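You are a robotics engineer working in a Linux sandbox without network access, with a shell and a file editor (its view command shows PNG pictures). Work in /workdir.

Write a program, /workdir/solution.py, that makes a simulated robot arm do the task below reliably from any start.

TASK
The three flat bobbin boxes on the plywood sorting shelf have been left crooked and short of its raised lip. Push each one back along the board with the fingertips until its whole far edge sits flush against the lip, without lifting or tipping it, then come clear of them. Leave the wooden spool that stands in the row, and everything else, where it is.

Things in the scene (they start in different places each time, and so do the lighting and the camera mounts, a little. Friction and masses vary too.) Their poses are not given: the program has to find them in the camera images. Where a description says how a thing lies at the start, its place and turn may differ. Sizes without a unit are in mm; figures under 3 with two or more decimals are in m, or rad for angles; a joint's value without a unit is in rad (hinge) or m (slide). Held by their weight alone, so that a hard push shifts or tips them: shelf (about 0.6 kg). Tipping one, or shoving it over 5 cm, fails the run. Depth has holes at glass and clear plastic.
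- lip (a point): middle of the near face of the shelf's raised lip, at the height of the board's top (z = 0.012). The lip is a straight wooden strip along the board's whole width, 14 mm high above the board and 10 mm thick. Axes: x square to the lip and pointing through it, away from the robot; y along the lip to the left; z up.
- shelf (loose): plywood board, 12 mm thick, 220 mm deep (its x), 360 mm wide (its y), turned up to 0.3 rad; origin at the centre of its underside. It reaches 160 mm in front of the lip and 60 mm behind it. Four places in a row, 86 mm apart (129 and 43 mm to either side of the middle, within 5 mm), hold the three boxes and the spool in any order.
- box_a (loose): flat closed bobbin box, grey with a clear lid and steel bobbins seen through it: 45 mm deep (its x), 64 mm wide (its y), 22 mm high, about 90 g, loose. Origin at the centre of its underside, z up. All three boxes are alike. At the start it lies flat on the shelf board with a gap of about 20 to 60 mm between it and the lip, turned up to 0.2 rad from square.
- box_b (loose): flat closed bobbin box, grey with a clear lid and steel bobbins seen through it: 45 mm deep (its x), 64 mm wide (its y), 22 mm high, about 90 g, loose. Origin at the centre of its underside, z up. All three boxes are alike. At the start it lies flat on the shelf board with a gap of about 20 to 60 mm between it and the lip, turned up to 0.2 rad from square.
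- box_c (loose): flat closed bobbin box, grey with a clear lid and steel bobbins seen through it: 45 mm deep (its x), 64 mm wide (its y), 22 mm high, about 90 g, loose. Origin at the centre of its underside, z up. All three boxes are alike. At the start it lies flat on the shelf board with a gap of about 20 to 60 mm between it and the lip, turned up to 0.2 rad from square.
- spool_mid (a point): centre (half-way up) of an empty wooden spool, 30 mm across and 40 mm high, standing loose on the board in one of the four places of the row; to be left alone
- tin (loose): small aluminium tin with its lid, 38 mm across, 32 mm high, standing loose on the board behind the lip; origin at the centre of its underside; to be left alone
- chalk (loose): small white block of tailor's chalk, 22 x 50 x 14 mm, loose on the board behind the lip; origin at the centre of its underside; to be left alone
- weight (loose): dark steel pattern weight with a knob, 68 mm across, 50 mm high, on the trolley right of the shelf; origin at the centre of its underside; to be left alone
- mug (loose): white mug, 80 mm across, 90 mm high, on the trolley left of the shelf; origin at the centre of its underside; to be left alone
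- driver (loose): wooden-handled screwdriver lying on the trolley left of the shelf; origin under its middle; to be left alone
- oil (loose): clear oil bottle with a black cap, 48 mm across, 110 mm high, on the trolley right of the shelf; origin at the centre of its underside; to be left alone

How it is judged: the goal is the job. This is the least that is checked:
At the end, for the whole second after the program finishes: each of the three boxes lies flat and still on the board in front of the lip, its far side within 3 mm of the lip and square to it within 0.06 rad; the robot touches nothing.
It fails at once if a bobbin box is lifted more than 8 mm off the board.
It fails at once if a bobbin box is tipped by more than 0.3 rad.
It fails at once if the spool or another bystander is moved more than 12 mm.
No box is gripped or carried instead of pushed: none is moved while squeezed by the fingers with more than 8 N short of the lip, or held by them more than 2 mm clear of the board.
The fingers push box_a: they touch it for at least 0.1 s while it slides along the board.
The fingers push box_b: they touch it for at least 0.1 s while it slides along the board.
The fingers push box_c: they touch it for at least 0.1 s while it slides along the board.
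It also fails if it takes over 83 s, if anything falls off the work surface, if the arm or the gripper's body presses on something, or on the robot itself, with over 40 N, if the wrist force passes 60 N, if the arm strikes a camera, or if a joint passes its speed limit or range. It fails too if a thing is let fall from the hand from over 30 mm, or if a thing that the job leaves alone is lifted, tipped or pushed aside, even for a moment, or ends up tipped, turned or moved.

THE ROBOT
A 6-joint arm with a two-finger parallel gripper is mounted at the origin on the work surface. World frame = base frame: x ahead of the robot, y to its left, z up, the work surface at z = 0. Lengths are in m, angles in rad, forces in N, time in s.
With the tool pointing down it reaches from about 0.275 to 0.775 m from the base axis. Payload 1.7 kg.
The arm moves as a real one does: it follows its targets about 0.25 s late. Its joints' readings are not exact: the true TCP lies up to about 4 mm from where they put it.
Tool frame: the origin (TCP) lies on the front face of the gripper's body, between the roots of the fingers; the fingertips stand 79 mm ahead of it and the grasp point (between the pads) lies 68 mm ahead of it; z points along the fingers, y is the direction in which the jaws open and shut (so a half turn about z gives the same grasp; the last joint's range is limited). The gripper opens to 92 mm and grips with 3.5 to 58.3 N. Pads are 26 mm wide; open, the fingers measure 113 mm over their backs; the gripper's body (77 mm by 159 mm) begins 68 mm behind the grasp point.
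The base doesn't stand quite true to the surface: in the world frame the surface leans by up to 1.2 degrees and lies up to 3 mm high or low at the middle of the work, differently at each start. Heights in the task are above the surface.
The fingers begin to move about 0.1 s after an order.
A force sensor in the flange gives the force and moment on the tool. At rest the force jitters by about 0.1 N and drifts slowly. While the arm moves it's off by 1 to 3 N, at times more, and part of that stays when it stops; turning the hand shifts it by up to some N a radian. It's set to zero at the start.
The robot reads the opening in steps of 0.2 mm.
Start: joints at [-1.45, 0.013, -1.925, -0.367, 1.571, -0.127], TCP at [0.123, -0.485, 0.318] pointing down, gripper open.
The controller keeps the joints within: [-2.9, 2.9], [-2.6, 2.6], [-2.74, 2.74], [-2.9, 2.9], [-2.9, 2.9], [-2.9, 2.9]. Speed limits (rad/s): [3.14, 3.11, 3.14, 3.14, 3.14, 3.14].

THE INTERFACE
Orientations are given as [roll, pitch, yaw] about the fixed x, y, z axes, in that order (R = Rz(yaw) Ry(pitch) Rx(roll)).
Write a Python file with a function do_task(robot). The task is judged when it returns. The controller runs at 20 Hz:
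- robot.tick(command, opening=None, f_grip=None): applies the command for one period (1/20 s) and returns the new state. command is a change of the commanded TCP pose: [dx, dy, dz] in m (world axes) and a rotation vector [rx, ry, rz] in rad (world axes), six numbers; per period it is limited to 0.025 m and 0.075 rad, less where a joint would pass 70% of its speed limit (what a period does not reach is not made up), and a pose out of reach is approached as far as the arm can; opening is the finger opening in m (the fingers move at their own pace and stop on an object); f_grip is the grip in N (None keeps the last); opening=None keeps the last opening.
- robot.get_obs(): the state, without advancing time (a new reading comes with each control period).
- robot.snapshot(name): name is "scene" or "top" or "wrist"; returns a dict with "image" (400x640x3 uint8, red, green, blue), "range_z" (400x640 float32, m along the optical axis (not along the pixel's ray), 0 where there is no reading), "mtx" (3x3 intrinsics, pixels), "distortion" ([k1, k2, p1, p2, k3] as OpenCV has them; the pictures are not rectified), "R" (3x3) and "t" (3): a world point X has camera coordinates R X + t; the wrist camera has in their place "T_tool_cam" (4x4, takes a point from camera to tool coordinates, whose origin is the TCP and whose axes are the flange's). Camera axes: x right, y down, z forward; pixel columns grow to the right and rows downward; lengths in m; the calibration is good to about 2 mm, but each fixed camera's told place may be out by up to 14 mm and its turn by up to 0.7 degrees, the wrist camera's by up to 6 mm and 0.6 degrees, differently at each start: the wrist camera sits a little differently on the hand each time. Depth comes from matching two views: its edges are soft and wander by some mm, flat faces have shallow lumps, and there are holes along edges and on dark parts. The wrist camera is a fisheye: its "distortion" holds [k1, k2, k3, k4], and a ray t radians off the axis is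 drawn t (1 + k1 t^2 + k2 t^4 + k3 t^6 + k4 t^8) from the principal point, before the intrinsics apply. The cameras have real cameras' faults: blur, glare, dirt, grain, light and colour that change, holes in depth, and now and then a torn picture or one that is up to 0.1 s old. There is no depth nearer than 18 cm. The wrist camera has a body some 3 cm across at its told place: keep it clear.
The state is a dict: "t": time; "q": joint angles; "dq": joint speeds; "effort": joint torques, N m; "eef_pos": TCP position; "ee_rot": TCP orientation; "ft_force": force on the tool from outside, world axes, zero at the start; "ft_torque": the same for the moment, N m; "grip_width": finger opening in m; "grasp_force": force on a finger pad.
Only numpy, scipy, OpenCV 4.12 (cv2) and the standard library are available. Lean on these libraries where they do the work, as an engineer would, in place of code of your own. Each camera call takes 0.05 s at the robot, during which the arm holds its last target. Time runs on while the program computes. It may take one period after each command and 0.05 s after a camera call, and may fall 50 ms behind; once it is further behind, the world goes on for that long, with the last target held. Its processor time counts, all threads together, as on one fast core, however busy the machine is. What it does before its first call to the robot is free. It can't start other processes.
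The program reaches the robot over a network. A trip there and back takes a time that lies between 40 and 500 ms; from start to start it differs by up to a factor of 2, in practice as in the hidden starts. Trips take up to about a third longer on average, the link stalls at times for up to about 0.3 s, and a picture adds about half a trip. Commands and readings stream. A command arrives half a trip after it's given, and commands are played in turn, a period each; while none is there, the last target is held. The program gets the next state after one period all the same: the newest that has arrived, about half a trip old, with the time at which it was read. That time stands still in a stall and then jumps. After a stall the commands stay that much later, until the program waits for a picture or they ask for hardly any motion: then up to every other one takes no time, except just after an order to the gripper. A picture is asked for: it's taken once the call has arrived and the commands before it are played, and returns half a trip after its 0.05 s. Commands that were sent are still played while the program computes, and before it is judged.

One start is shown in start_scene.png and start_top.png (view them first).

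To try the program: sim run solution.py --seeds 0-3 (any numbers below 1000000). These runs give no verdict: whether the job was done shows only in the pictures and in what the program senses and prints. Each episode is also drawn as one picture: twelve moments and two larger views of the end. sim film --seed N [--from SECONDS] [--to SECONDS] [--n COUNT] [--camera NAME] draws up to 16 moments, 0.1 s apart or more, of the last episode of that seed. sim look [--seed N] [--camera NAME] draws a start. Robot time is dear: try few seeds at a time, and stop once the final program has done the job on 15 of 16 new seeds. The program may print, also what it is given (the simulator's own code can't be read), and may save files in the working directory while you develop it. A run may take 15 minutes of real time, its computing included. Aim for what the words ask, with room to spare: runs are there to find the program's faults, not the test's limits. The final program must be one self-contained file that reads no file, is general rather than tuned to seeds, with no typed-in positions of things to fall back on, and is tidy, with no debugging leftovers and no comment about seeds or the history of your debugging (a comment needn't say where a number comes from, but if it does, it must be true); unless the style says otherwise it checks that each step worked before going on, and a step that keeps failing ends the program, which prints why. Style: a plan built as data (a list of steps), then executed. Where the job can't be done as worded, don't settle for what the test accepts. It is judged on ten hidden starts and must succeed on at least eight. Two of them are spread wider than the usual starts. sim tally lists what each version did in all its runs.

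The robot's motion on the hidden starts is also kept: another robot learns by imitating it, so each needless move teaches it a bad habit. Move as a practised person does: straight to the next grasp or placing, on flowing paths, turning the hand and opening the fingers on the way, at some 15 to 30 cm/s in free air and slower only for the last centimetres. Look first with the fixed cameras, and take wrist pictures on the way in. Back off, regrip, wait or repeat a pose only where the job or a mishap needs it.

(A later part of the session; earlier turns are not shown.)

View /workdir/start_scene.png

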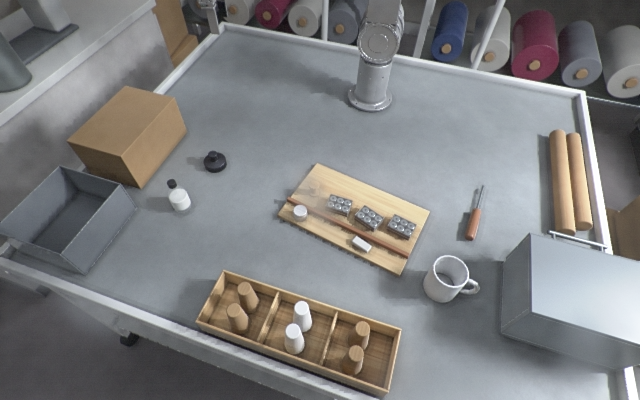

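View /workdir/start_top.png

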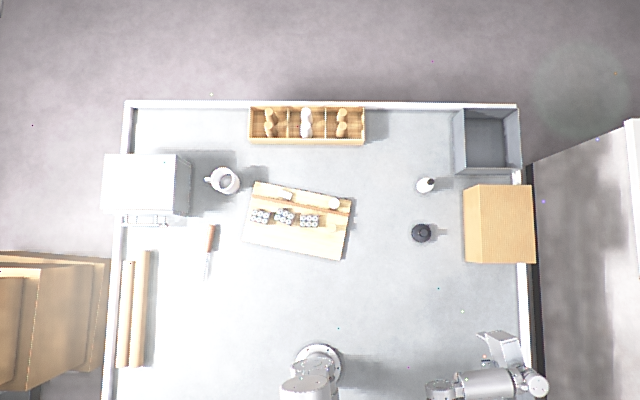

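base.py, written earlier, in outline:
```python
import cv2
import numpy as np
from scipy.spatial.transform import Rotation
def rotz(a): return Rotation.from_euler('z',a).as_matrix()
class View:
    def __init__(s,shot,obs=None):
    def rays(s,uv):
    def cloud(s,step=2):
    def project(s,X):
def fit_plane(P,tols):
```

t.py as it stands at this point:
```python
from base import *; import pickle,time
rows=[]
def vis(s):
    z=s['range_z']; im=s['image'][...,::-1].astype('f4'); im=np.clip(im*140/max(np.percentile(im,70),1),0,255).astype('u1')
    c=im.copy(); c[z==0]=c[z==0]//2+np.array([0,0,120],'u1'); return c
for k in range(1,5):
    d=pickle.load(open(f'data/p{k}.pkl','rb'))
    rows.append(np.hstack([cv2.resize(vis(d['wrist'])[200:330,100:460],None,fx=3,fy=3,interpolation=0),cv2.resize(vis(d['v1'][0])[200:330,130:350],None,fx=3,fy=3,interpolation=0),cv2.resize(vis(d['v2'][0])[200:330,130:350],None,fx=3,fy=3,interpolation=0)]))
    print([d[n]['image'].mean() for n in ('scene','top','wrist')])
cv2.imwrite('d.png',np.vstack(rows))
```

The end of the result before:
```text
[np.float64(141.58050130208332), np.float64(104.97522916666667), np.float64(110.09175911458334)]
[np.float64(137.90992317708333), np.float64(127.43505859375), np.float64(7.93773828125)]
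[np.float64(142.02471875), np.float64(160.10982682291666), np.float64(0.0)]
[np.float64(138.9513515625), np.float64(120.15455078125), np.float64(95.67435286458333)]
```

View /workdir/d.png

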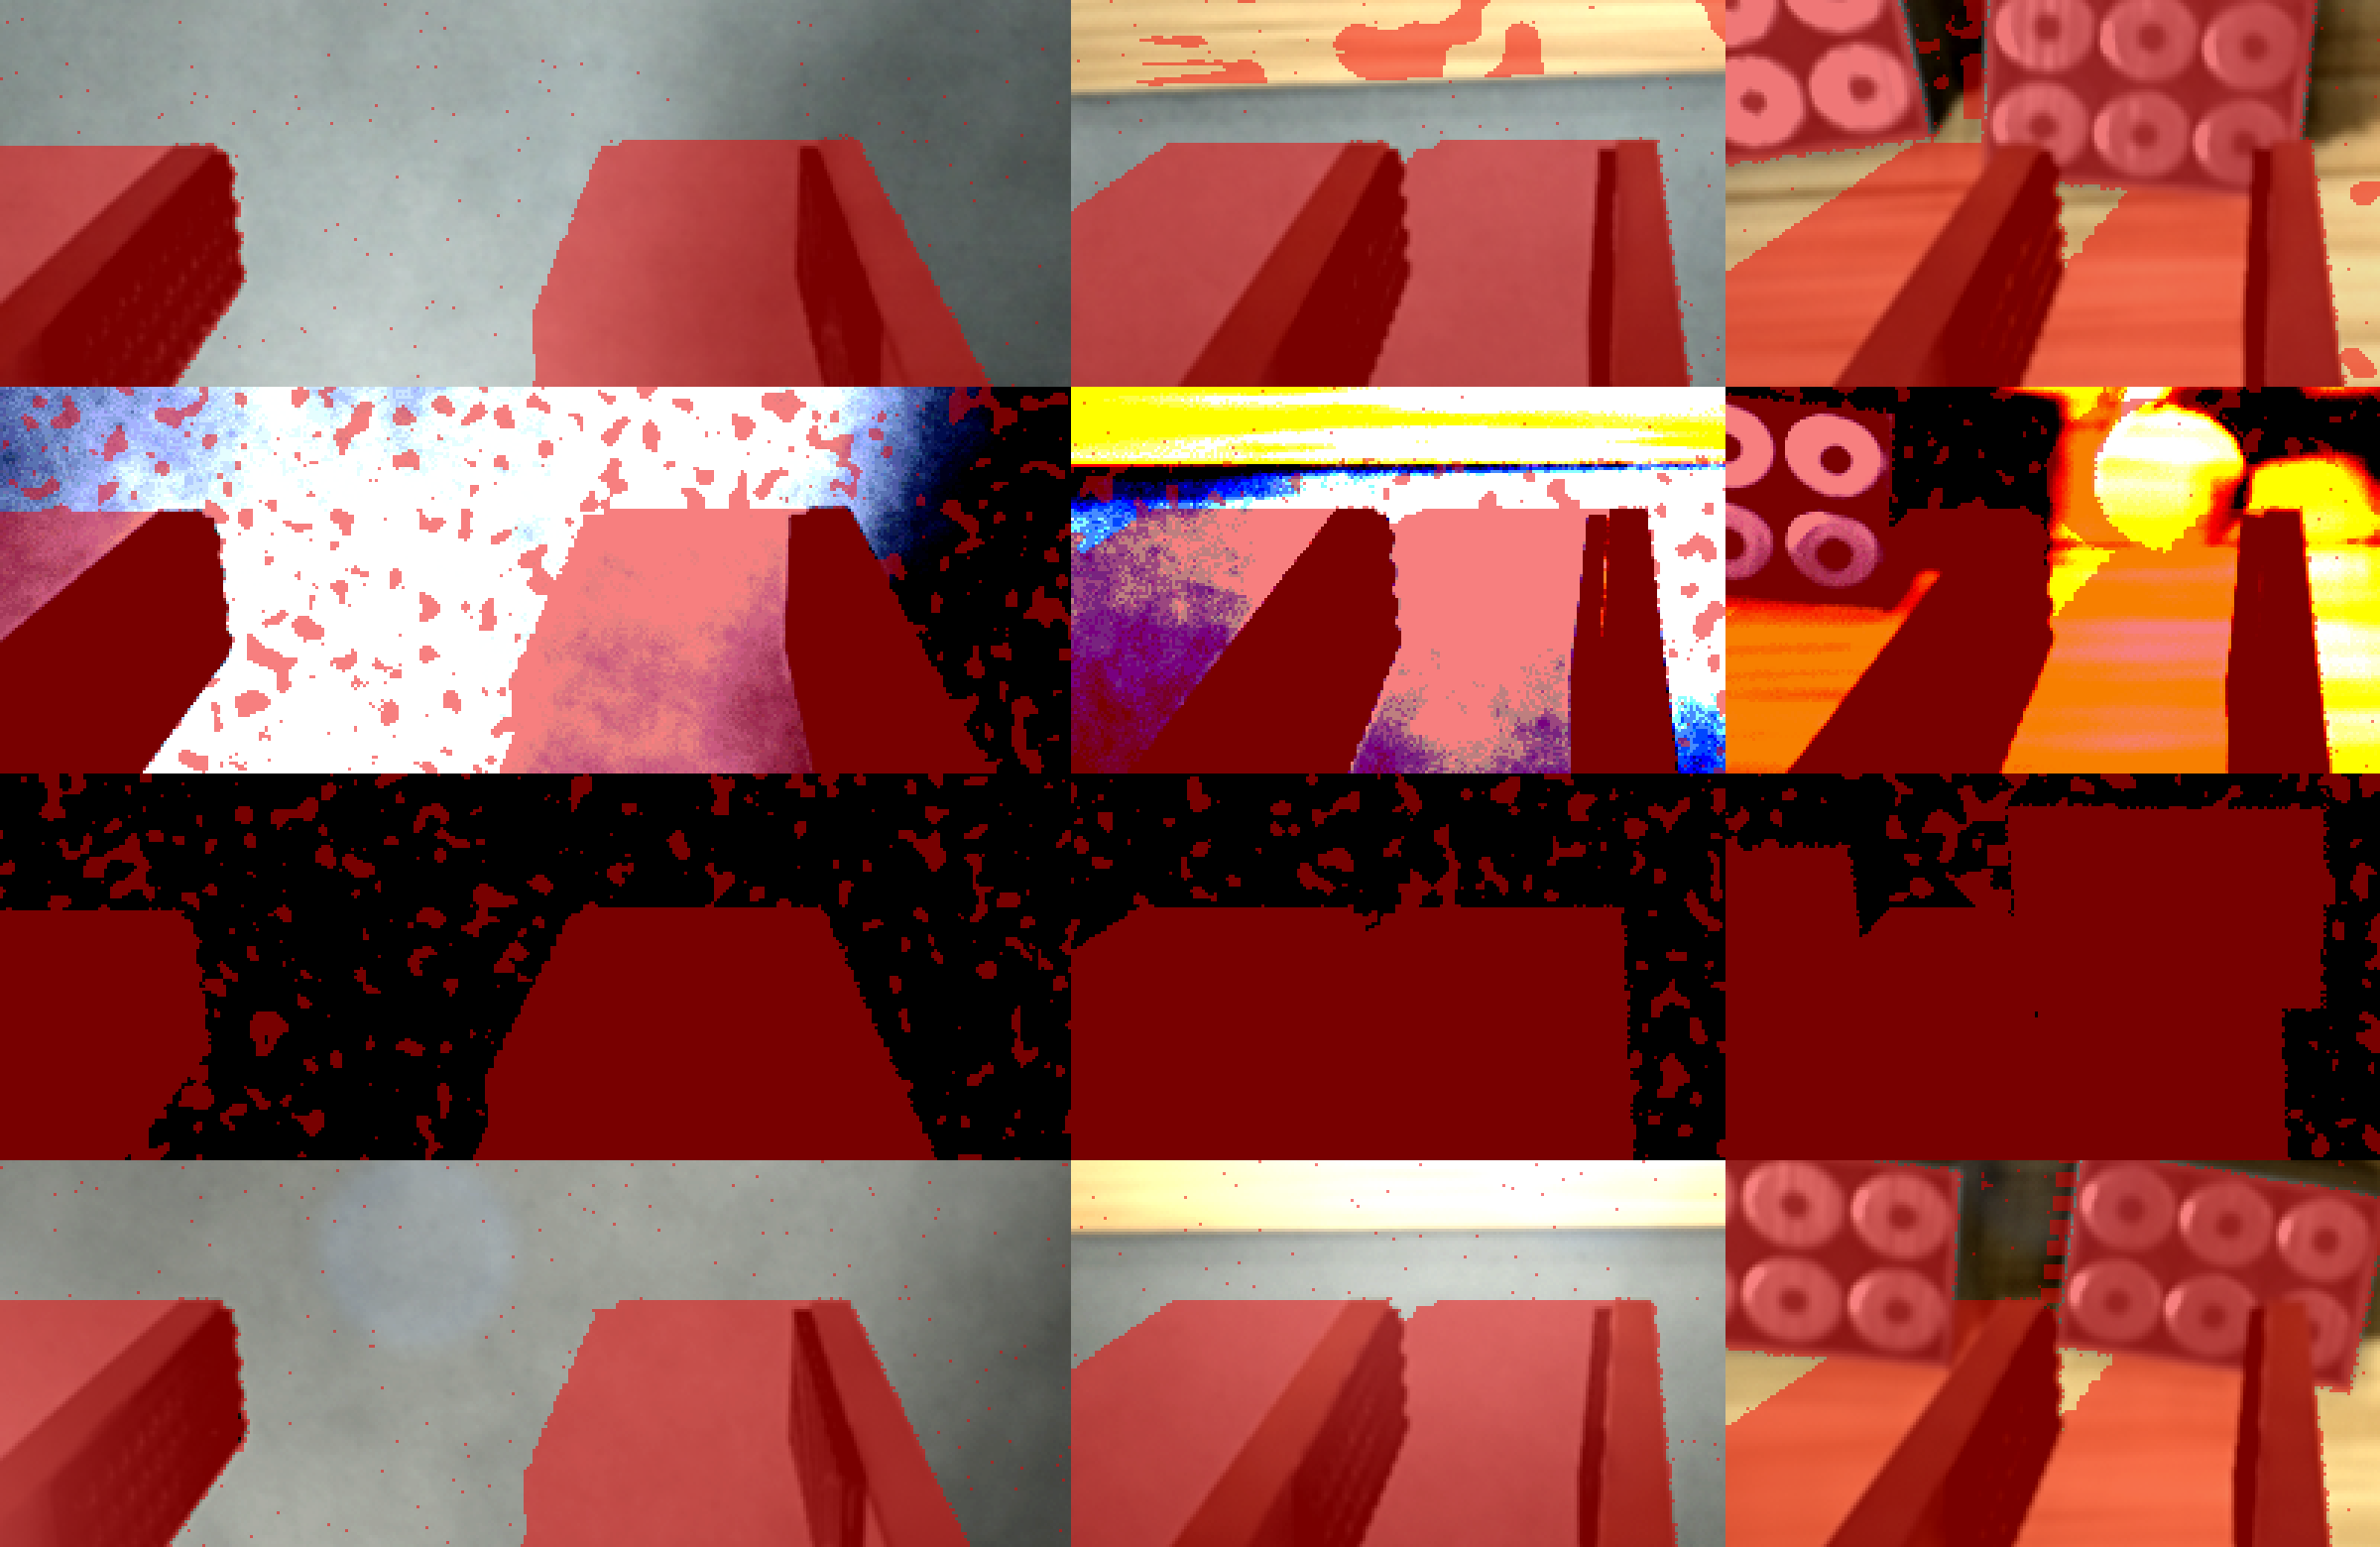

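```bash
cd /workdir; cat > t.py <<'E'
from base import *; import pickle,time
def tipmap(s):
    T=s['T_tool_cam']; v=View(s,{'ee_rot':np.zeros(3),'eef_pos':np.zeros(3)})
    g=.00025; x,y=np.meshgrid(np.arange(.03,-.03,-g),np.arange(-.08,.08,g),indexing='ij')
    uv=v.project(np.dstack([x,y,x*0+.079])).astype('f4')
    m=cv2.remap((s['range_z']>0).astype('f4'),uv[...,0],uv[...,1],1)
    im=cv2.remap(s['image'][...,::-1].copy(),uv[...,0],uv[...,1],1)
    im=(im*(.6+.4*m[...,None])+ (1-m[...,None])*[0,0,60]).astype('u1')
    im=cv2.resize(im,None,fx=2,fy=2)
    for yy in(-.046,.046,.0565): cv2.line(im,(int((yy+.08)/g*2),0),(int((yy+.08)/g*2),999),(0,255,0))
    for xx in(-.013,.013): cv2.line(im,(0,int((.03-xx)/g*2)),(1999,int((.03-xx)/g*2)),(0,255,0))
    return im
I=[tipmap(pickle.load(open(f'data/p{k}.pkl','rb'))['wrist']) for k in range(1,5)]
cv2.imwrite('d.png',np.vstack([np.hstack(I[:2]),np.hstack(I[2:])]))
E
python3 t.py
```

View /workdir/d.png

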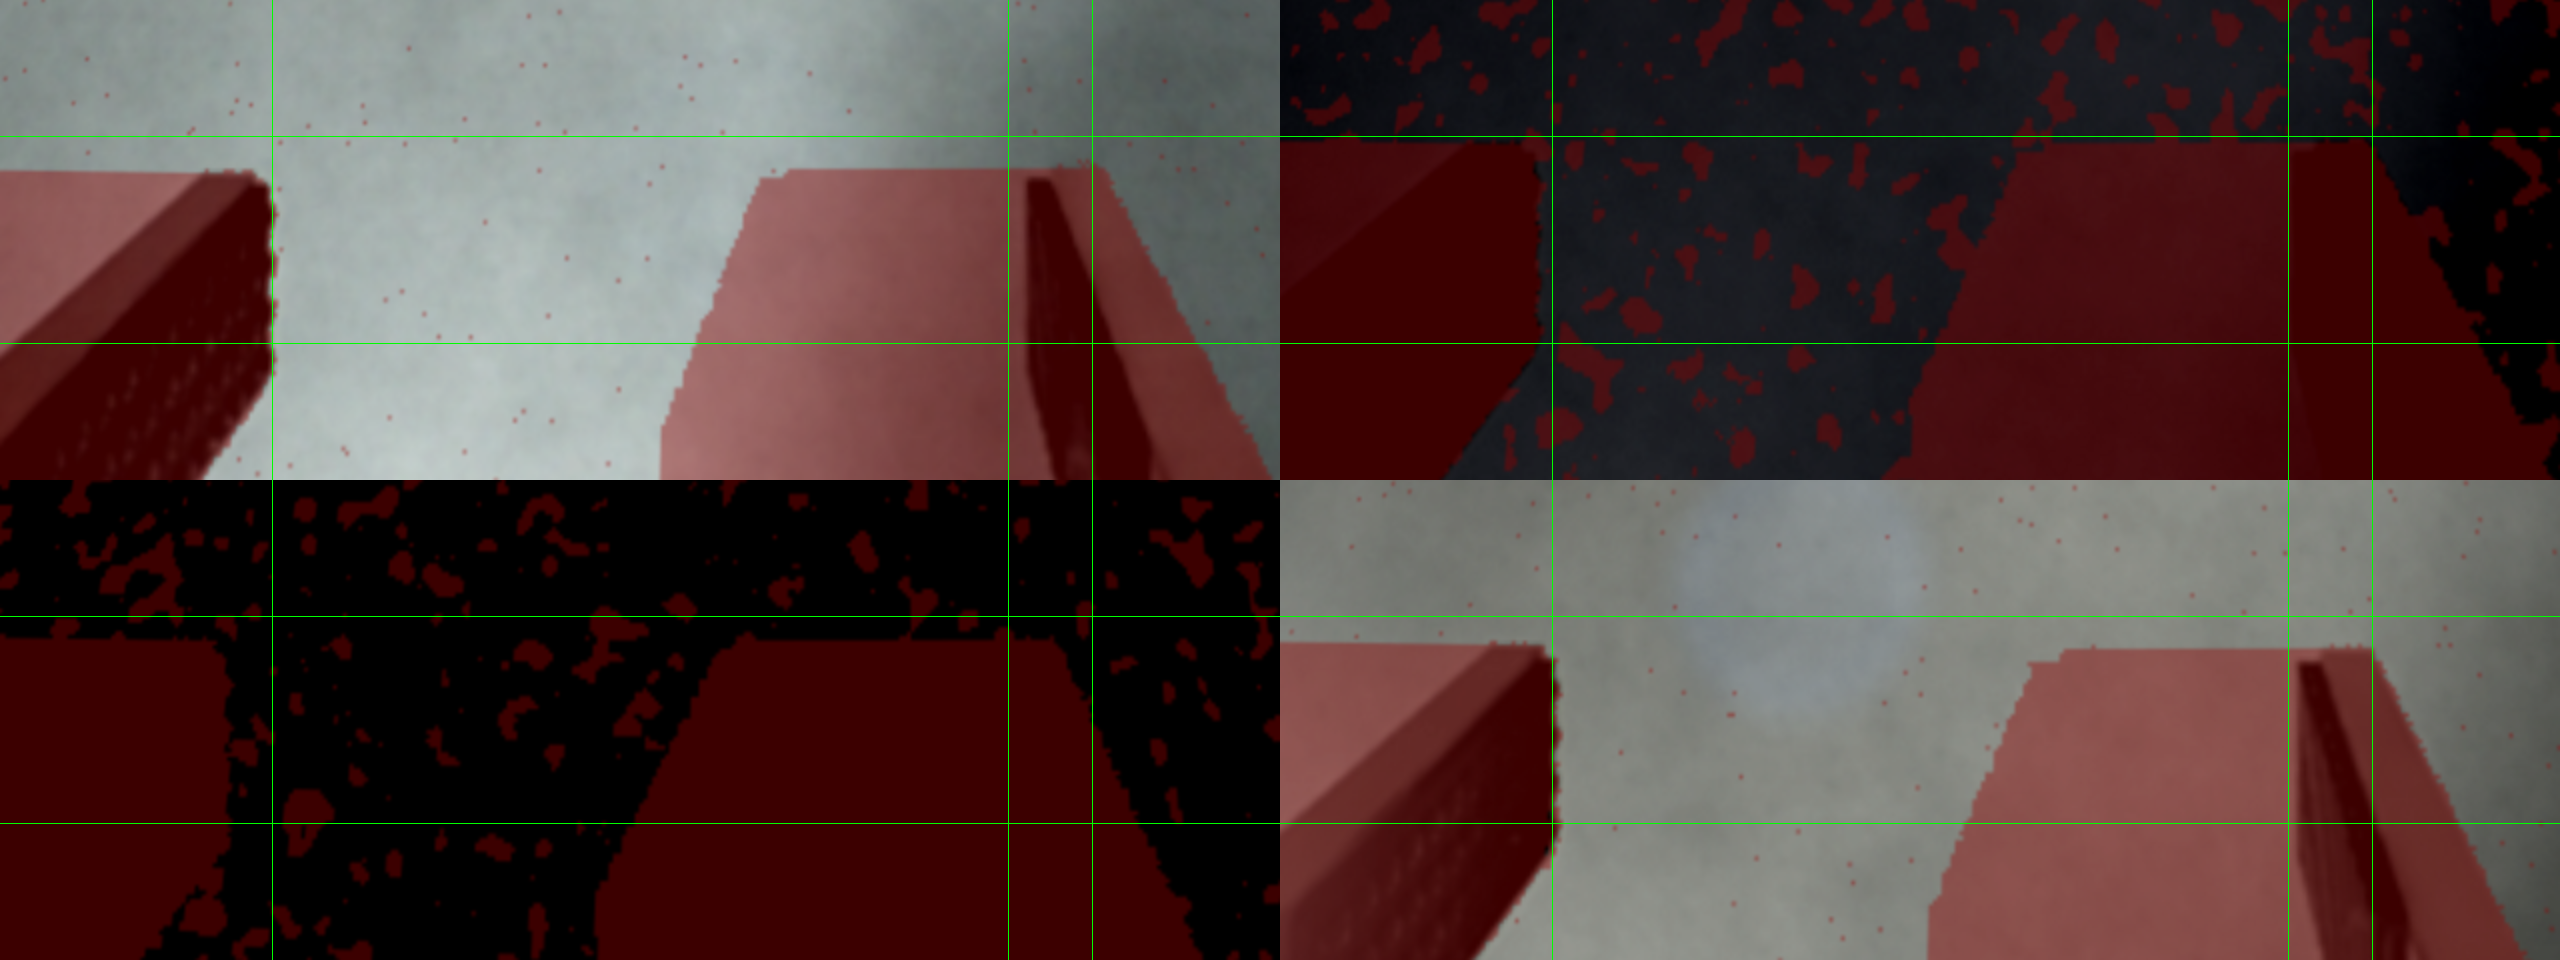

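```bash
cd /workdir; cat > solution.py <<'E'
"""Push three bobbin boxes flush against the lip of the sorting shelf.

A fixed camera finds the shelf, the wrist camera measures board, lip and boxes on
the way in, and the half-open fingers push each box home, two contacts keeping it
square. Each push ends by touch. Only depth is used, as the colour pictures can be
too dark; the clear lids show in it as rectangular holes.

Shelf frame: origin on the lip's near face at the board's top, x through the lip,
y along it to the left, z up from the board.
"""
from dataclasses import dataclass

import cv2
import numpy as np
from scipy import ndimage, optimize
from scipy.spatial.transform import Rotation

cv2.setNumThreads(1)

DT = 0.05

# Things
BOARD_HALF = np.array([0.110, 0.180])
BOARD_THICK = 0.012
BOARD_TO_LIP = 0.050        # from the board's centre
LIP_HEIGHT, LIP_THICK = 0.014, 0.010
BOX_HALF = np.array([0.0225, 0.032])
BOX_HEIGHT = 0.022
SPOOL_RADIUS, SPOOL_HEIGHT = 0.015, 0.040

# Hand
TIP_AHEAD = 0.079
FINGER_HALF_WIDTH = 0.013
TIP_THICK = 0.0100
PUSH_OPENING = 0.034

# Motion; positions are those of the point midway between the fingertips
VIEW_POINT = np.array([-0.095, 0.0, 0.150])
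PUSH_HEIGHT = 0.008         # below the lip's top, so a box cannot be levered over it
RUN_UP = 0.020
FLUSH_X = -2 * BOX_HALF[0] - FINGER_HALF_WIDTH
FREE_SPEED, NEAR_SPEED, PUSH_SPEED, CREEP_SPEED = 0.28, 0.18, 0.06, 0.005
ACCEL = 0.7
CRASH_FORCE = 20.0


class StepFailed(Exception):
    pass


def rot_z(angle):
    return Rotation.from_euler("z", angle).as_matrix()


@dataclass
class Frame:
    rot: np.ndarray
    origin: np.ndarray

    def to_world(self, points):
        return np.asarray(points) @ self.rot.T + self.origin

    def to_local(self, points):
        return (np.asarray(points) - self.origin) @ self.rot

    def moved(self, rot, shift):
        return Frame(self.rot @ rot, self.to_world(shift))

    def levelled(self, plane):
        """The frame laid onto the local plane z = a x + b y + c."""
        tilt = Rotation.from_rotvec([plane[1], -plane[0], 0.0])
        return self.moved(tilt.as_matrix(), [0.0, 0.0, plane[2]])


WORLD = Frame(np.eye(3), np.zeros(3))


@dataclass
class Box:
    x: float
    y: float
    yaw: float

    @property
    def reach(self):
        """Half its extent square to the lip."""
        return BOX_HALF @ np.abs([np.cos(self.yaw), np.sin(self.yaw)])

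    @property
    def near_x(self):
        return self.x - self.reach

    @property
    def lane(self):
        """y of the middle of the face to push on."""
        return self.y - BOX_HALF[0] * np.sin(self.yaw)

    @property
    def gap(self):
        """From the middle of its far side to the lip."""
        return -self.x - BOX_HALF[0] * np.cos(self.yaw)


@dataclass
class Layout:
    shelf: Frame
    boxes: list             # left to right
    spool: np.ndarray


# ---------------------------------------------------------------- perception

class DepthView:
    """A depth picture and the pose it was taken from."""

    def __init__(self, shot, camera=None):
        self.depth = shot["range_z"]
        self.mtx = np.asarray(shot["mtx"], float)
        self.dist = np.asarray(shot["distortion"], float)
        self.fisheye = "T_tool_cam" in shot
        self.camera = camera or Frame(shot["R"].T, -shot["R"].T @ shot["t"])

    def cloud(self, step=1):
        depth = self.depth[::step, ::step]
        rows, cols = np.nonzero(depth > 0)
        if len(rows) < 1000:
            raise StepFailed("the picture has hardly any depth")
        pixels = step * np.c_[cols, rows].astype(float)[:, None]
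        undistort = cv2.fisheye.undistortPoints if self.fisheye else cv2.undistortPoints
        rays = np.c_[undistort(pixels, self.mtx, self.dist)[:, 0], np.ones(len(rows))]
        return self.camera.to_world(rays * depth[rows, cols, None])

    def holes(self, frame, xs, ys, z):
        """Wrist camera's missing depth (1) on the grid xs by ys at height z of a frame."""
        grid = np.stack(np.meshgrid(xs, ys, [z], indexing="ij"), -1).reshape(-1, 3)
        points = self.camera.to_local(frame.to_world(grid))
        pixels = cv2.fisheye.distortPoints((points[:, :2] / points[:, 2:])[None], self.mtx, self.dist)
        pixels = pixels.reshape(len(xs), len(ys), 2).astype(np.float32)
        return cv2.remap((self.depth <= 0).astype(np.float32), pixels, None, cv2.INTER_LINEAR)


def fit_plane(points, tolerances):
    """(a, b, c) of the dominant plane z = a x + b y + c."""
    design = np.c_[points[:, :2], np.ones(len(points))]
    plane = np.array([0.0, 0.0, np.median(points[:, 2]) if len(points) else 0.0])
    for tolerance in tolerances:
        near = np.abs(points[:, 2] - design @ plane) < tolerance
        if near.sum() < 300:
            raise StepFailed("no flat surface in view")
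        plane = np.linalg.lstsq(design[near], points[near, 2], rcond=None)[0]
    return plane


def match_rectangle(image, cell, half, rim, yaws):
    """Per cell, the best score (-1..1) and yaw of a rectangle of +1 in a rim of -1."""
    count = int((np.hypot(*half) + rim) / cell)
    x, y = np.mgrid[-count:count + 1, -count:count + 1] * cell
    scores = []
    for yaw in yaws:
        cos, sin = np.cos(yaw), np.sin(yaw)
        outside = np.maximum(np.abs(cos * x + sin * y) - half[0], np.abs(cos * y - sin * x) - half[1])
        kernel = (np.clip(-outside / cell, -1, 1) * (outside < rim)).astype(np.float32)
        scores.append(cv2.filter2D(image, -1, kernel / np.abs(kernel).sum(),
                                   borderType=cv2.BORDER_CONSTANT))
    return np.max(scores, axis=0), yaws[np.argmax(scores, axis=0)]


def find_shelf(view):
    """Rough shelf frame from a fixed camera: a low slab of the board's size within reach."""
    cell, low, high = 0.005, np.array([0.2, -0.5]), np.array([0.85, 0.5])
    points = view.cloud()
    points = points[np.all((points[:, :2] > low) & (points[:, :2] < high), axis=1)]
    table = fit_plane(points[::5], (0.02, 0.01, 0.006, 0.005))
    height = points[:, 2] - points[:, :2] @ table[:2] - table[2]
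    slab = np.where(height > 0.03, 0.0, np.clip(2 * height / BOARD_THICK - 1, -1, 1))
    grid = dict(bins=np.round((high - low) / cell).astype(int), range=np.c_[low, high])
    total = np.histogramdd(points[:, :2], weights=slab, **grid)[0]
    count = np.histogramdd(points[:, :2], **grid)[0]
    image = (total / np.maximum(count, 1)).astype(np.float32)
    score, yaw = match_rectangle(image, cell, BOARD_HALF, 0.025, np.arange(-0.66, 0.67, 0.03))
    best = np.unravel_index(score.argmax(), score.shape)
    if score[best] < 0.4:
        raise StepFailed(f"no shelf in the picture (match {score[best]:.2f})")
    centre = low + (np.array(best) + 0.5) * cell
    return Frame(rot_z(yaw[best]), np.r_[centre, BOARD_THICK]).moved(np.eye(3), [BOARD_TO_LIP, 0, 0])


def hole_edge(coords, profile):
    """Where a profile that starts in a depth hole leaves it."""
    level = (1 + np.median(profile[-8:])) / 2
    return coords[np.argmax(np.cumsum(profile - level))] + (coords[1] - coords[0]) / 2


def calibrate_mount(shot, opening):
    """The wrist camera's frame on the tool, shifted so the fingertips appear where they are.

    The fingers are too near to have depth. Their outline is true at the front and on
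    the tool's +y side; on the other side the stereo shadow widens it.
    """
    told = Frame(shot["T_tool_cam"][:3, :3], shot["T_tool_cam"][:3, 3])
    xs, ys = np.arange(-0.025, 0.028, 0.00025), np.arange(-0.075, 0.095, 0.00025)
    holes = DepthView(shot, told).holes(WORLD, xs, ys, TIP_AHEAD)
    half = opening / 2
    tips = (np.abs(ys + half + 0.016) < 0.006) | (np.abs(ys - half + 0.005) < 0.008)
    front = hole_edge(xs[xs > 0], holes[xs > 0][:, tips].mean(axis=1))
    rows = np.nonzero((xs > front - 0.021) & (xs < front - 0.003))[0]
    across = np.arange(-0.012, 0.012, 0.00025)

    def side_edge(y, slant):
        profile = [np.interp(y + across + slant * (front - xs[i]), ys, holes[i]) for i in rows]
        return y + hole_edge(across, np.mean(profile, axis=0))

    pad = side_edge(-half, 0.0)
    back = side_edge(half + TIP_THICK, 0.54)    # the finger's back slants in perspective
    scale = (opening + TIP_THICK) / (back - pad)
    seen = np.array([front, pad, TIP_AHEAD])
    true = np.array([FINGER_HALF_WIDTH, -half, TIP_AHEAD])
    origin = true - scale * (seen - told.origin)
    if np.abs(origin - told.origin).max() > 0.010:
        raise StepFailed("the fingertips are not where the wrist camera should see them")
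    return Frame(told.rot, origin)


def find_lip(points, frame):
    """The frame turned and shifted onto the near face of the ridge that the points show."""
    ridge = points[(np.abs(points[:, 2] - LIP_HEIGHT) < 0.004) & (np.abs(points[:, 0]) < 0.05)
                   & (np.abs(points[:, 1]) < BOARD_HALF[1])]
    if len(ridge) < 300:
        raise StepFailed("the lip is not in view")
    x, y = ridge[:, 0], ridge[:, 1]
    edges = np.arange(-0.05, 0.05, 0.001)
    slopes = np.arange(-0.1, 0.101, 0.01)
    votes = ndimage.uniform_filter1d([np.histogram(x - s * y, edges)[0] * 1.0 for s in slopes], 10)
    i, j = np.unravel_index(votes.argmax(), votes.shape)
    line = np.array([slopes[i], edges[j]])
    for _ in range(3):
        on = np.abs(x - np.polyval(line, y)) < 0.007
        line = np.polyfit(y[on], x[on], 1)
    if np.std(y[on]) < 0.06:
        raise StepFailed("too little of the lip is in view")
    return frame.moved(rot_z(-np.arctan(line[0])), [line[1] - LIP_THICK / 2, 0, 0])


def find_boxes(view, frame):
    """The three lids, as holes of their size in front of the lip."""
    cell = 0.001
    xs, ys = np.arange(-0.150, 0.020, cell), np.arange(-0.220, 0.220, cell)
    holes = view.holes(frame, xs, ys, BOX_HEIGHT)
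    coarse = cv2.resize(2 * holes - 1, None, fx=0.5, fy=0.5, interpolation=cv2.INTER_AREA)
    score, yaws = match_rectangle(coarse, 2 * cell, BOX_HALF, 0.008, np.arange(-0.48, 0.49, 0.06))
    smooth = cv2.GaussianBlur(holes, None, 1.0)
    along, ones = np.linspace(-0.9, 0.9, 40), np.ones(40)
    sides = np.vstack([np.c_[ones, along], np.c_[-ones, along], np.c_[along, ones], np.c_[along, -ones]])

    def misfit(pose):
        cos, sin = np.cos(pose[2]), np.sin(pose[2])
        outlines = np.stack([sides * (BOX_HALF / cell + grow) for grow in (-1.5, 1.5)])
        cells = outlines @ np.array([[cos, sin], [-sin, cos]]) + pose[:2]
        inner, outer = ndimage.map_coordinates(smooth, np.moveaxis(cells, -1, 0), order=1)
        return np.mean(outer - inner)

    boxes = []
    for _ in range(3):
        i, j = np.unravel_index(score.argmax(), score.shape)
        if score[i, j] < 0.55:
            raise StepFailed(f"only {len(boxes)} boxes found (next match {score[i, j]:.2f})")
        start = np.array([2 * i + 0.5, 2 * j + 0.5, yaws[i, j]])
        simplex = np.vstack([start, start + np.diag([1.0, 1.0, 0.04])])
        pose = optimize.minimize(misfit, start, method="Nelder-Mead",
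                                 options=dict(initial_simplex=simplex, xatol=0.02, fatol=1e-4)).x
        boxes.append(Box(xs[0] + pose[0] * cell, ys[0] + pose[1] * cell, pose[2]))
        score[:, max(j - 28, 0):j + 29] = -1
    return sorted(boxes, key=lambda box: -box.y)


def find_spool(points):
    top = points[(np.abs(points[:, 2] - SPOOL_HEIGHT) < 0.005) & (points[:, 0] < 0)
                 & (points[:, 0] > -0.16) & (np.abs(points[:, 1]) < BOARD_HALF[1])]
    if len(top) < 30:
        raise StepFailed("the spool is not in view")
    return np.median(top[:, :2], axis=0)


def measure_layout(view, guess):
    """Board, lip, boxes and spool from a wrist picture, given the rough shelf frame."""
    cloud = view.cloud()
    points = guess.to_local(cloud)
    board = points[(np.abs(points[:, 0] + 0.055) < 0.085) & (np.abs(points[:, 1]) < 0.15)]
    level = guess.levelled(fit_plane(board[::3], (0.008, 0.004, 0.002, 0.0015)))
    shelf = find_lip(level.to_local(cloud), level)
    return Layout(shelf, find_boxes(view, shelf), find_spool(shelf.to_local(cloud)))


# -------------------------------------------------------------------- motion

def rounded_path(start, waypoints):
    """Dense points and speed limits for waypoints (point, speed towards it, corner size)."""
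    corners = [start] + [np.asarray(w[0], float) for w in waypoints]
    points, limits = [start[None]], [[waypoints[0][1]]]
    for i, (_, speed, size) in enumerate(waypoints, 1):
        here, corner = points[-1][-1], corners[i]
        after = corners[min(i + 1, len(waypoints))]
        enter, leave = (corner + (other - corner) * min(share, size / (np.linalg.norm(other - corner) + 1e-9))
                        for other, share in ((here, 1.0), (after, 0.7)))
        u = np.linspace(0, 1, 41)[1:, None]
        points += [np.linspace(here, enter, 2 + int(np.linalg.norm(enter - here) / 0.0005))[1:],
                   (1 - u) ** 2 * enter + 2 * u * (1 - u) * corner + u ** 2 * leave]
        limits.append(np.full(len(points[-2]) + len(u), speed))
    points, limits = np.vstack(points), np.concatenate(limits)
    distinct = np.r_[True, np.linalg.norm(np.diff(points, axis=0), axis=1) > 1e-7]
    return points[distinct], limits[distinct]


def time_path(points, limits, end_speed):
    """One point per control period, within the speed limits and ACCEL."""
    if len(points) < 3:
        return points[-1:]
    steps = np.diff(points, axis=0)
    lengths = np.linalg.norm(steps, axis=1)
    bend = np.linalg.norm(np.diff(steps / lengths[:, None], axis=0), axis=1) / lengths[1:]
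    squared = np.minimum(limits ** 2, np.r_[0.0, ACCEL / (bend + 1e-9), end_speed ** 2])
    gain = 2 * ACCEL * np.r_[0.0, np.cumsum(lengths)]
    squared = np.minimum.accumulate(squared - gain) + gain
    squared = np.minimum.accumulate((squared + gain)[::-1])[::-1] - gain
    speed = np.sqrt(np.maximum(squared, 1e-8))
    times = np.r_[0.0, np.cumsum(2 * lengths / (speed[1:] + speed[:-1]))]
    ticks = np.linspace(0, times[-1], int(np.ceil(times[-1] / DT)) + 1)[1:]
    return np.column_stack([np.interp(ticks, times, axis) for axis in points.T])


class Arm:
    """Keeps the commanded pose of the fingertips and streams paths to the robot."""

    def __init__(self, robot):
        self.robot = robot
        self.obs = robot.get_obs()
        self.turn = Rotation.from_euler("xyz", self.obs["ee_rot"])
        self.target = self.tip()

    def tool(self):
        return Frame(Rotation.from_euler("xyz", self.obs["ee_rot"]).as_matrix(), self.obs["eef_pos"])

    def tip(self):
        return self.tool().to_world([0.0, 0.0, TIP_AHEAD])

    def tick(self, target=None, turn=None, opening=None):
        target = self.target if target is None else target
        turn = self.turn if turn is None else turn
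        reach = np.array([0.0, 0.0, TIP_AHEAD])
        shift = target - turn.apply(reach) - self.target + self.turn.apply(reach)
        self.obs = self.robot.tick(np.r_[shift, (turn * self.turn.inv()).as_rotvec()], opening=opening)
        self.target, self.turn = target, turn

    def follow(self, shelf, waypoints, end_speed=0.0, opening=None, turn_share=0.9):
        """Flow through waypoints of the shelf frame, squaring the hand to it on the way."""
        path = time_path(*rounded_path(shelf.to_local(self.target), waypoints), end_speed)
        first = self.turn
        square = Rotation.from_matrix(shelf.rot @ np.diag([1.0, -1.0, -1.0]))
        swing = (square * first.inv()).as_rotvec()
        for i, point in enumerate(path, 1):
            u = min(1.0, i / (turn_share * len(path)))
            self.tick(shelf.to_world(point), Rotation.from_rotvec(swing * u * u * (3 - 2 * u)) * first,
                      opening if i == 1 else None)

    def wrist_view(self, mount):
        """A wrist picture, taken once the arm has come to rest."""
        for _ in range(5):
            self.tick()
        shot = self.robot.snapshot("wrist")
        self.obs = self.robot.get_obs()
        return DepthView(shot, self.tool().moved(mount.rot, mount.origin))
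E
cat > t.py <<'E'
from solution import *; import pickle,time
np.set_printoptions(precision=4,suppress=True)
for k in range(1,5):
    d=pickle.load(open(f'data/p{k}.pkl','rb'))
    t=time.time(); g=find_shelf(DepthView(d['scene'])); t1=time.time()
    m=calibrate_mount(d['wrist'],d['obs']['grip_width']); t2=time.time()
    print('mount',(m.origin-d['wrist']['T_tool_cam'][:3,3])*1e3)
    for n in('v0','v1'):
        s,o=d[n]; tool=Frame(Rotation.from_euler('xyz',o['ee_rot']).as_matrix(),o['eef_pos'])
        t3=time.time(); L=measure_layout(DepthView(s,tool.moved(m.rot,m.origin)),g)
        print(n,g.to_local(L.shelf.origin)*1e3,Rotation.from_matrix(L.shelf.rot).as_euler('xyz'),L.spool, np.array([[b.gap*1e3,b.y*1e3,b.yaw] for b in L.boxes]).ravel().round(2))
    print(t1-t,t2-t1,time.time()-t3)
E
python3 t.py
```

```text
mount [ 2.7137 -1.219   3.1154]
v0 [7.1857 0.0002 0.1258] [ 0.0183  0.0019 -0.2541] [-0.0501 -0.1077] [ 27.13 147.29  -0.2   26.8   56.02   0.09  37.39 -21.28  -0.13]
v1 [4.8011 0.0001 1.2194] [ 0.0185  0.0019 -0.2736] [-0.0503 -0.1192] [ 27.43 135.47  -0.21  26.75  44.35   0.1   37.27 -33.15  -0.13]
0.21265196800231934 0.0170133113861084 0.10282182693481445
mount [-0.8832  0.3288  3.4964]
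v0 [ 5.8499 -0.0005 -2.6911] [ 0.008  -0.0199  0.0911] [-0.0527 -0.033 ] [  45.4   144.05    0.18   40.75   57.57   -0.14   51.5  -115.5     0.  ]
v1 [ 0.1337 -0.     -1.2778] [ 0.0076 -0.02    0.0635] [-0.052  -0.0433] [  45.62  133.99    0.18   40.52   47.17   -0.13   51.5  -125.5    -0.  ]
0.18983101844787598 0.01678943634033203 0.0985107421875
mount [2.5231 5.2572 0.7903]
v0 [-0.807  -0.      1.3881] [0.0045 0.016  0.3155] [-0.0734  0.1375] [  43.5    58.5     0.     36.5   -34.5    -0.     44.34 -116.04   -0.03]
v1 [-6.9445 -0.0002  2.467 ] [0.0046 0.0164 0.2869] [-0.073   0.1297] [  43.81   48.05    0.03   36.5   -45.5    -0.     44.49 -126.49   -0.  ]
0.1892104148864746 0.013265848159790039 0.10655426979064941
mount [ 4.2353 -0.2844 -0.7981]
v0 [10.7972 -0.0001 -1.7053] [ 0.0082 -0.0028 -0.2171] [-0.0571 -0.1278] [ 22.77 129.42   0.05  40.68  43.25  -0.14  46.14 -42.75  -0.18]
v1 [ 8.0131 -0.0001 -0.4075] [ 0.0084 -0.0034 -0.2341] [-0.0572 -0.136 ] [ 22.92 120.73   0.05  40.7   34.79  -0.14  46.13 -51.32  -0.18]
0.18835663795471191 0.012081146240234375 0.09910392761230469
```

```bash
cd /workdir; sed -i 's/np.moveaxis(cells, -1, 0), order=1)/np.moveaxis(cells, -1, 0), prefilter=False)/; s/for _ in range(5):/for _ in range(8):/; s/turn_share=0.9/turn_share=0.8/' solution.py
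cat solution.py > probe.py; cat >> probe.py <<'E'
import pickle,os
def do_task(robot):
    d={n:robot.snapshot(n) for n in ("scene","wrist")}
    arm=Arm(robot); log=[]; tk=arm.tick; ph=['go']
    def tick(*a,**k):
        tk(*a,**k); log.append((ph[0],arm.target.copy(),arm.tip(),arm.obs))
    arm.tick=tick
    g=find_shelf(DepthView(d['scene'])); m=calibrate_mount(d['wrist'],arm.obs['grip_width'])
    print('mount',(m.origin-d['wrist']['T_tool_cam'][:3,3])*1e3)
    arm.follow(g,[(VIEW_POINT,FREE_SPEED,0)],opening=PUSH_OPENING)
    v=arm.wrist_view(m); L=measure_layout(v,g); S=L.shelf; print(L); d['v']=v.__dict__.copy(); d['v']['camera']=v.camera.__dict__
    for i,b in enumerate(L.boxes):
        xb=b.near_x-FINGER_HALF_WIDTH-RUN_UP; here=S.to_local(arm.target); h=PUSH_HEIGHT
        if i and b.y<L.spool[1]<here[1]: xb=min(xb,L.spool[0]-.015-.013-.015)
        w=[((xb,b.lane,.06),FREE_SPEED,.06)] if i==0 else [((xb,here[1],h),NEAR_SPEED,.025)]
        w+=[((xb,b.lane,h),NEAR_SPEED,.02),((FLUSH_X-.004,b.lane,h),PUSH_SPEED,0)]
        ph[0]=f'p{i}'; arm.follow(S,w,CREEP_SPEED); ph[0]=f'c{i}'
        for k in range(26): arm.tick(arm.target+S.rot[:,0]*CREEP_SPEED*DT)
        for k in range(20): arm.tick()
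    ph[0]='back'; here=S.to_local(arm.target)
    arm.follow(S,[((-.1,here[1],.005),.1,0)])
    for k in range(10): arm.tick()
    ph[0]='down'; f0=arm.obs['ft_force'][2]
    for k in range(50):
        arm.tick(arm.target-S.rot[:,2]*.003*DT)
        if arm.obs['ft_force'][2]-f0>4: break
    ph[0]='up'
    arm.follow(S,[((-.1,here[1],.06),FREE_SPEED,.05),(VIEW_POINT,FREE_SPEED,0)])
    v=arm.wrist_view(m); L2=measure_layout(v,S); print(L2,S.to_local(L2.shelf.origin),[b.gap for b in L2.boxes]); d['v2']=v.__dict__.copy(); d['v2']['camera']=v.camera.__dict__
    d['log']=log; d['S']=S.__dict__
    pickle.dump(d,open(f"data/e{os.getpid()}_{np.random.default_rng().integers(1e6)}.pkl",'wb'))
E
sim run probe.py --seeds 4-6; ls data; python3 -c "import matplotlib"
```

```text
seed 4: ran (22.87 s, 0.25 s of it while the program computed)
  peaks (forces smoothed over 0.04 s; joint_speed as a share of its limit): {'wrist_N': 11.61, 'joint_speed': 0.23}
  printed:
    mount [-1.03570063  0.26310786 -4.48898031]
    Layout(shelf=Frame(rot=array([[ 0.97299764,  0.23057225,  0.01058414],
           [-0.23060358,  0.97304607,  0.00182454],
           [-0.00987817, -0.00421601,  0.99994232]]), origin=array([0.61512048, 0.0433991 , 0.01650303])), boxes=[Box(x=np.float64(-0.06287037440571616), y=np.float64(0.05405493847136836), yaw=np.float64(-0.042269285146743184)), Box(x=np.float64(-0.04834427074992338), y=np.float64(-0.03402097906834148), yaw=np.float64(-0.12828081008190023)), Box(x=np.float64(-0.056841043738419014), y=np.float64(-0.12177306876775086), yaw=np.float64(-0.01340539179194664))], spool=array([-0.04481945,  0.14000641]))
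    Layout(shelf=Frame(rot=array([[ 0.97533221,  0.22050788,  0.01016669],
           [-0.22053186,  0.97537892,  0.00128728],
           [-0.00963252, -0.0034976 ,  0.99994749]]), origin=array([0.61856039, 0.04258915, 0.01769496])), boxes=[Box(x=np.float64(-0.02251415374104196), y=np.float64(0.05367268643839748), yaw=np.float64(0.0024851259645262353)), Box(x=np.float64(-0.022554272326471975), y=np.float64(-0.033782646285886064), yaw=np.float64(0.0021093349486334964)), Box(x=np.float64(-0.022462096772807777), y=np.float64(-0.12364341615590058), yaw=np.float64(0.0005042997628501784))], spool=array([-0.0446833 ,  0.13992923])) [ 3.52202203e-03 -3.07792056e-10  1.22679221e-03] [np.float64(1.4223219330623815e-05), np.float64(5.4322381010080134e-05), np.float64(-3.7900366111960626e-05)]
seed 5: ran (24.21 s, 0.33 s of it while the program computed)
  peaks (forces smoothed over 0.04 s; joint_speed as a share of its limit): {'wrist_N': 12.49, 'joint_speed': 0.22}
  printed:
    mount [-4.64998357 -1.3721297  -1.20004566]
    Layout(shelf=Frame(rot=array([[ 0.9927674 ,  0.12001035, -0.00322694],
           [-0.12004593,  0.99265064, -0.01528648],
           [ 0.00136869,  0.0155633 ,  0.99987795]]), origin=array([0.61752898, 0.00646753, 0.01147947])), boxes=[Box(x=np.float64(-0.06465559318071902), y=np.float64(0.13792193521021603), yaw=np.float64(-0.17858515111242884)), Box(x=np.float64(-0.0759743833745584), y=np.float64(-0.028990877345648286), yaw=np.float64(-0.10483971058176816)), Box(x=np.float64(-0.07563162401030483), y=np.float64(-0.12159414412830966), yaw=np.float64(0.14233950600926998))], spool=array([-0.06187148,  0.05602706]))
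    Layout(shelf=Frame(rot=array([[ 0.99326197,  0.11584264, -0.00333722],
           [-0.11588063,  0.99314339, -0.01542348],
           [ 0.00152764,  0.01570628,  0.99987548]]), origin=array([0.62111924, 0.0060156 , 0.01261964])), boxes=[Box(x=np.float64(-0.02239924358807685), y=np.float64(0.13966056641294003), yaw=np.float64(0.006037294442724281)), Box(x=np.float64(-0.022610473473136522), y=np.float64(-0.02841157572708375), yaw=np.float64(-0.003589943505218773)), Box(x=np.float64(-0.022662073756708395), y=np.float64(-0.12531891087099595), yaw=np.float64(-0.006791838381094871))], spool=array([-0.06136356,  0.05631367])) [ 3.62010632e-03 -2.51374003e-11  1.13534655e-03] [np.float64(-0.00010034636277152231), np.float64(0.00011061845954248029), np.float64(0.00016259270673519427)]
seed 6: ran (22.36 s, 0.36 s of it while the program computed)
  peaks (forces smoothed over 0.04 s; joint_speed as a share of its limit): {'wrist_N': 9.35, 'joint_speed': 0.23}
  printed:
    mount [-0.40628396 -1.38881324  5.74463967]
    Layout(shelf=Frame(rot=array([[ 0.99811242,  0.05962144,  0.01472689],
           [-0.05954906,  0.99821128, -0.00530599],
           [-0.0150169 ,  0.004419  ,  0.99987748]]), origin=array([ 0.60862531, -0.15027097,  0.01318791])), boxes=[Box(x=np.float64(-0.07568109273914561), y=np.float64(0.13433111143513507), yaw=np.float64(0.13872753888884926)), Box(x=np.float64(-0.07707652754098654), y=np.float64(0.05597938575100772), yaw=np.float64(0.11175991432557446)), Box(x=np.float64(-0.05480135875335272), y=np.float64(-0.03821491907243285), yaw=np.float64(-0.06330080806200045))], spool=array([-0.04424428, -0.11832747]))
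    Layout(shelf=Frame(rot=array([[ 0.99793475,  0.06272754,  0.01383791],
           [-0.06265724,  0.99802019, -0.00545668],
           [-0.01415279,  0.00457837,  0.99988936]]), origin=array([ 0.61180022, -0.15046963,  0.01522717])), boxes=[Box(x=np.float64(-0.0225408624454837), y=np.float64(0.13033807707876896), yaw=np.float64(0.002315661096923034)), Box(x=np.float64(-0.022773168033754843), y=np.float64(0.05178635023255404), yaw=np.float64(0.009513981681106416)), Box(x=np.float64(-0.022679245185033753), y=np.float64(-0.03990220922515478), yaw=np.float64(0.003273859864009588))], spool=array([-0.04451801, -0.12064386])) [ 3.15011879e-03 -2.81409349e-10  2.08681437e-03] [np.float64(4.0922771177797496e-05), np.float64(0.00027418632935738776), np.float64(0.00017936576420815933)]
seed 4 drawn, picture: /workdir/pics/film_8_4.png
seed 5 drawn, picture: /workdir/pics/film_8_5.png
seed 6 drawn, picture: /workdir/pics/film_8_6.png
3 run
e5597_254590.pkl
e5598_232426.pkl
e5599_340904.pkl
p1.pkl
p2.pkl
p3.pkl
p4.pkl
s0.pkl
Traceback (most recent call last):
  File "<string>", line 1, in <module>
    import matplotlib
ModuleNotFoundError: No module named 'matplotlib'
```

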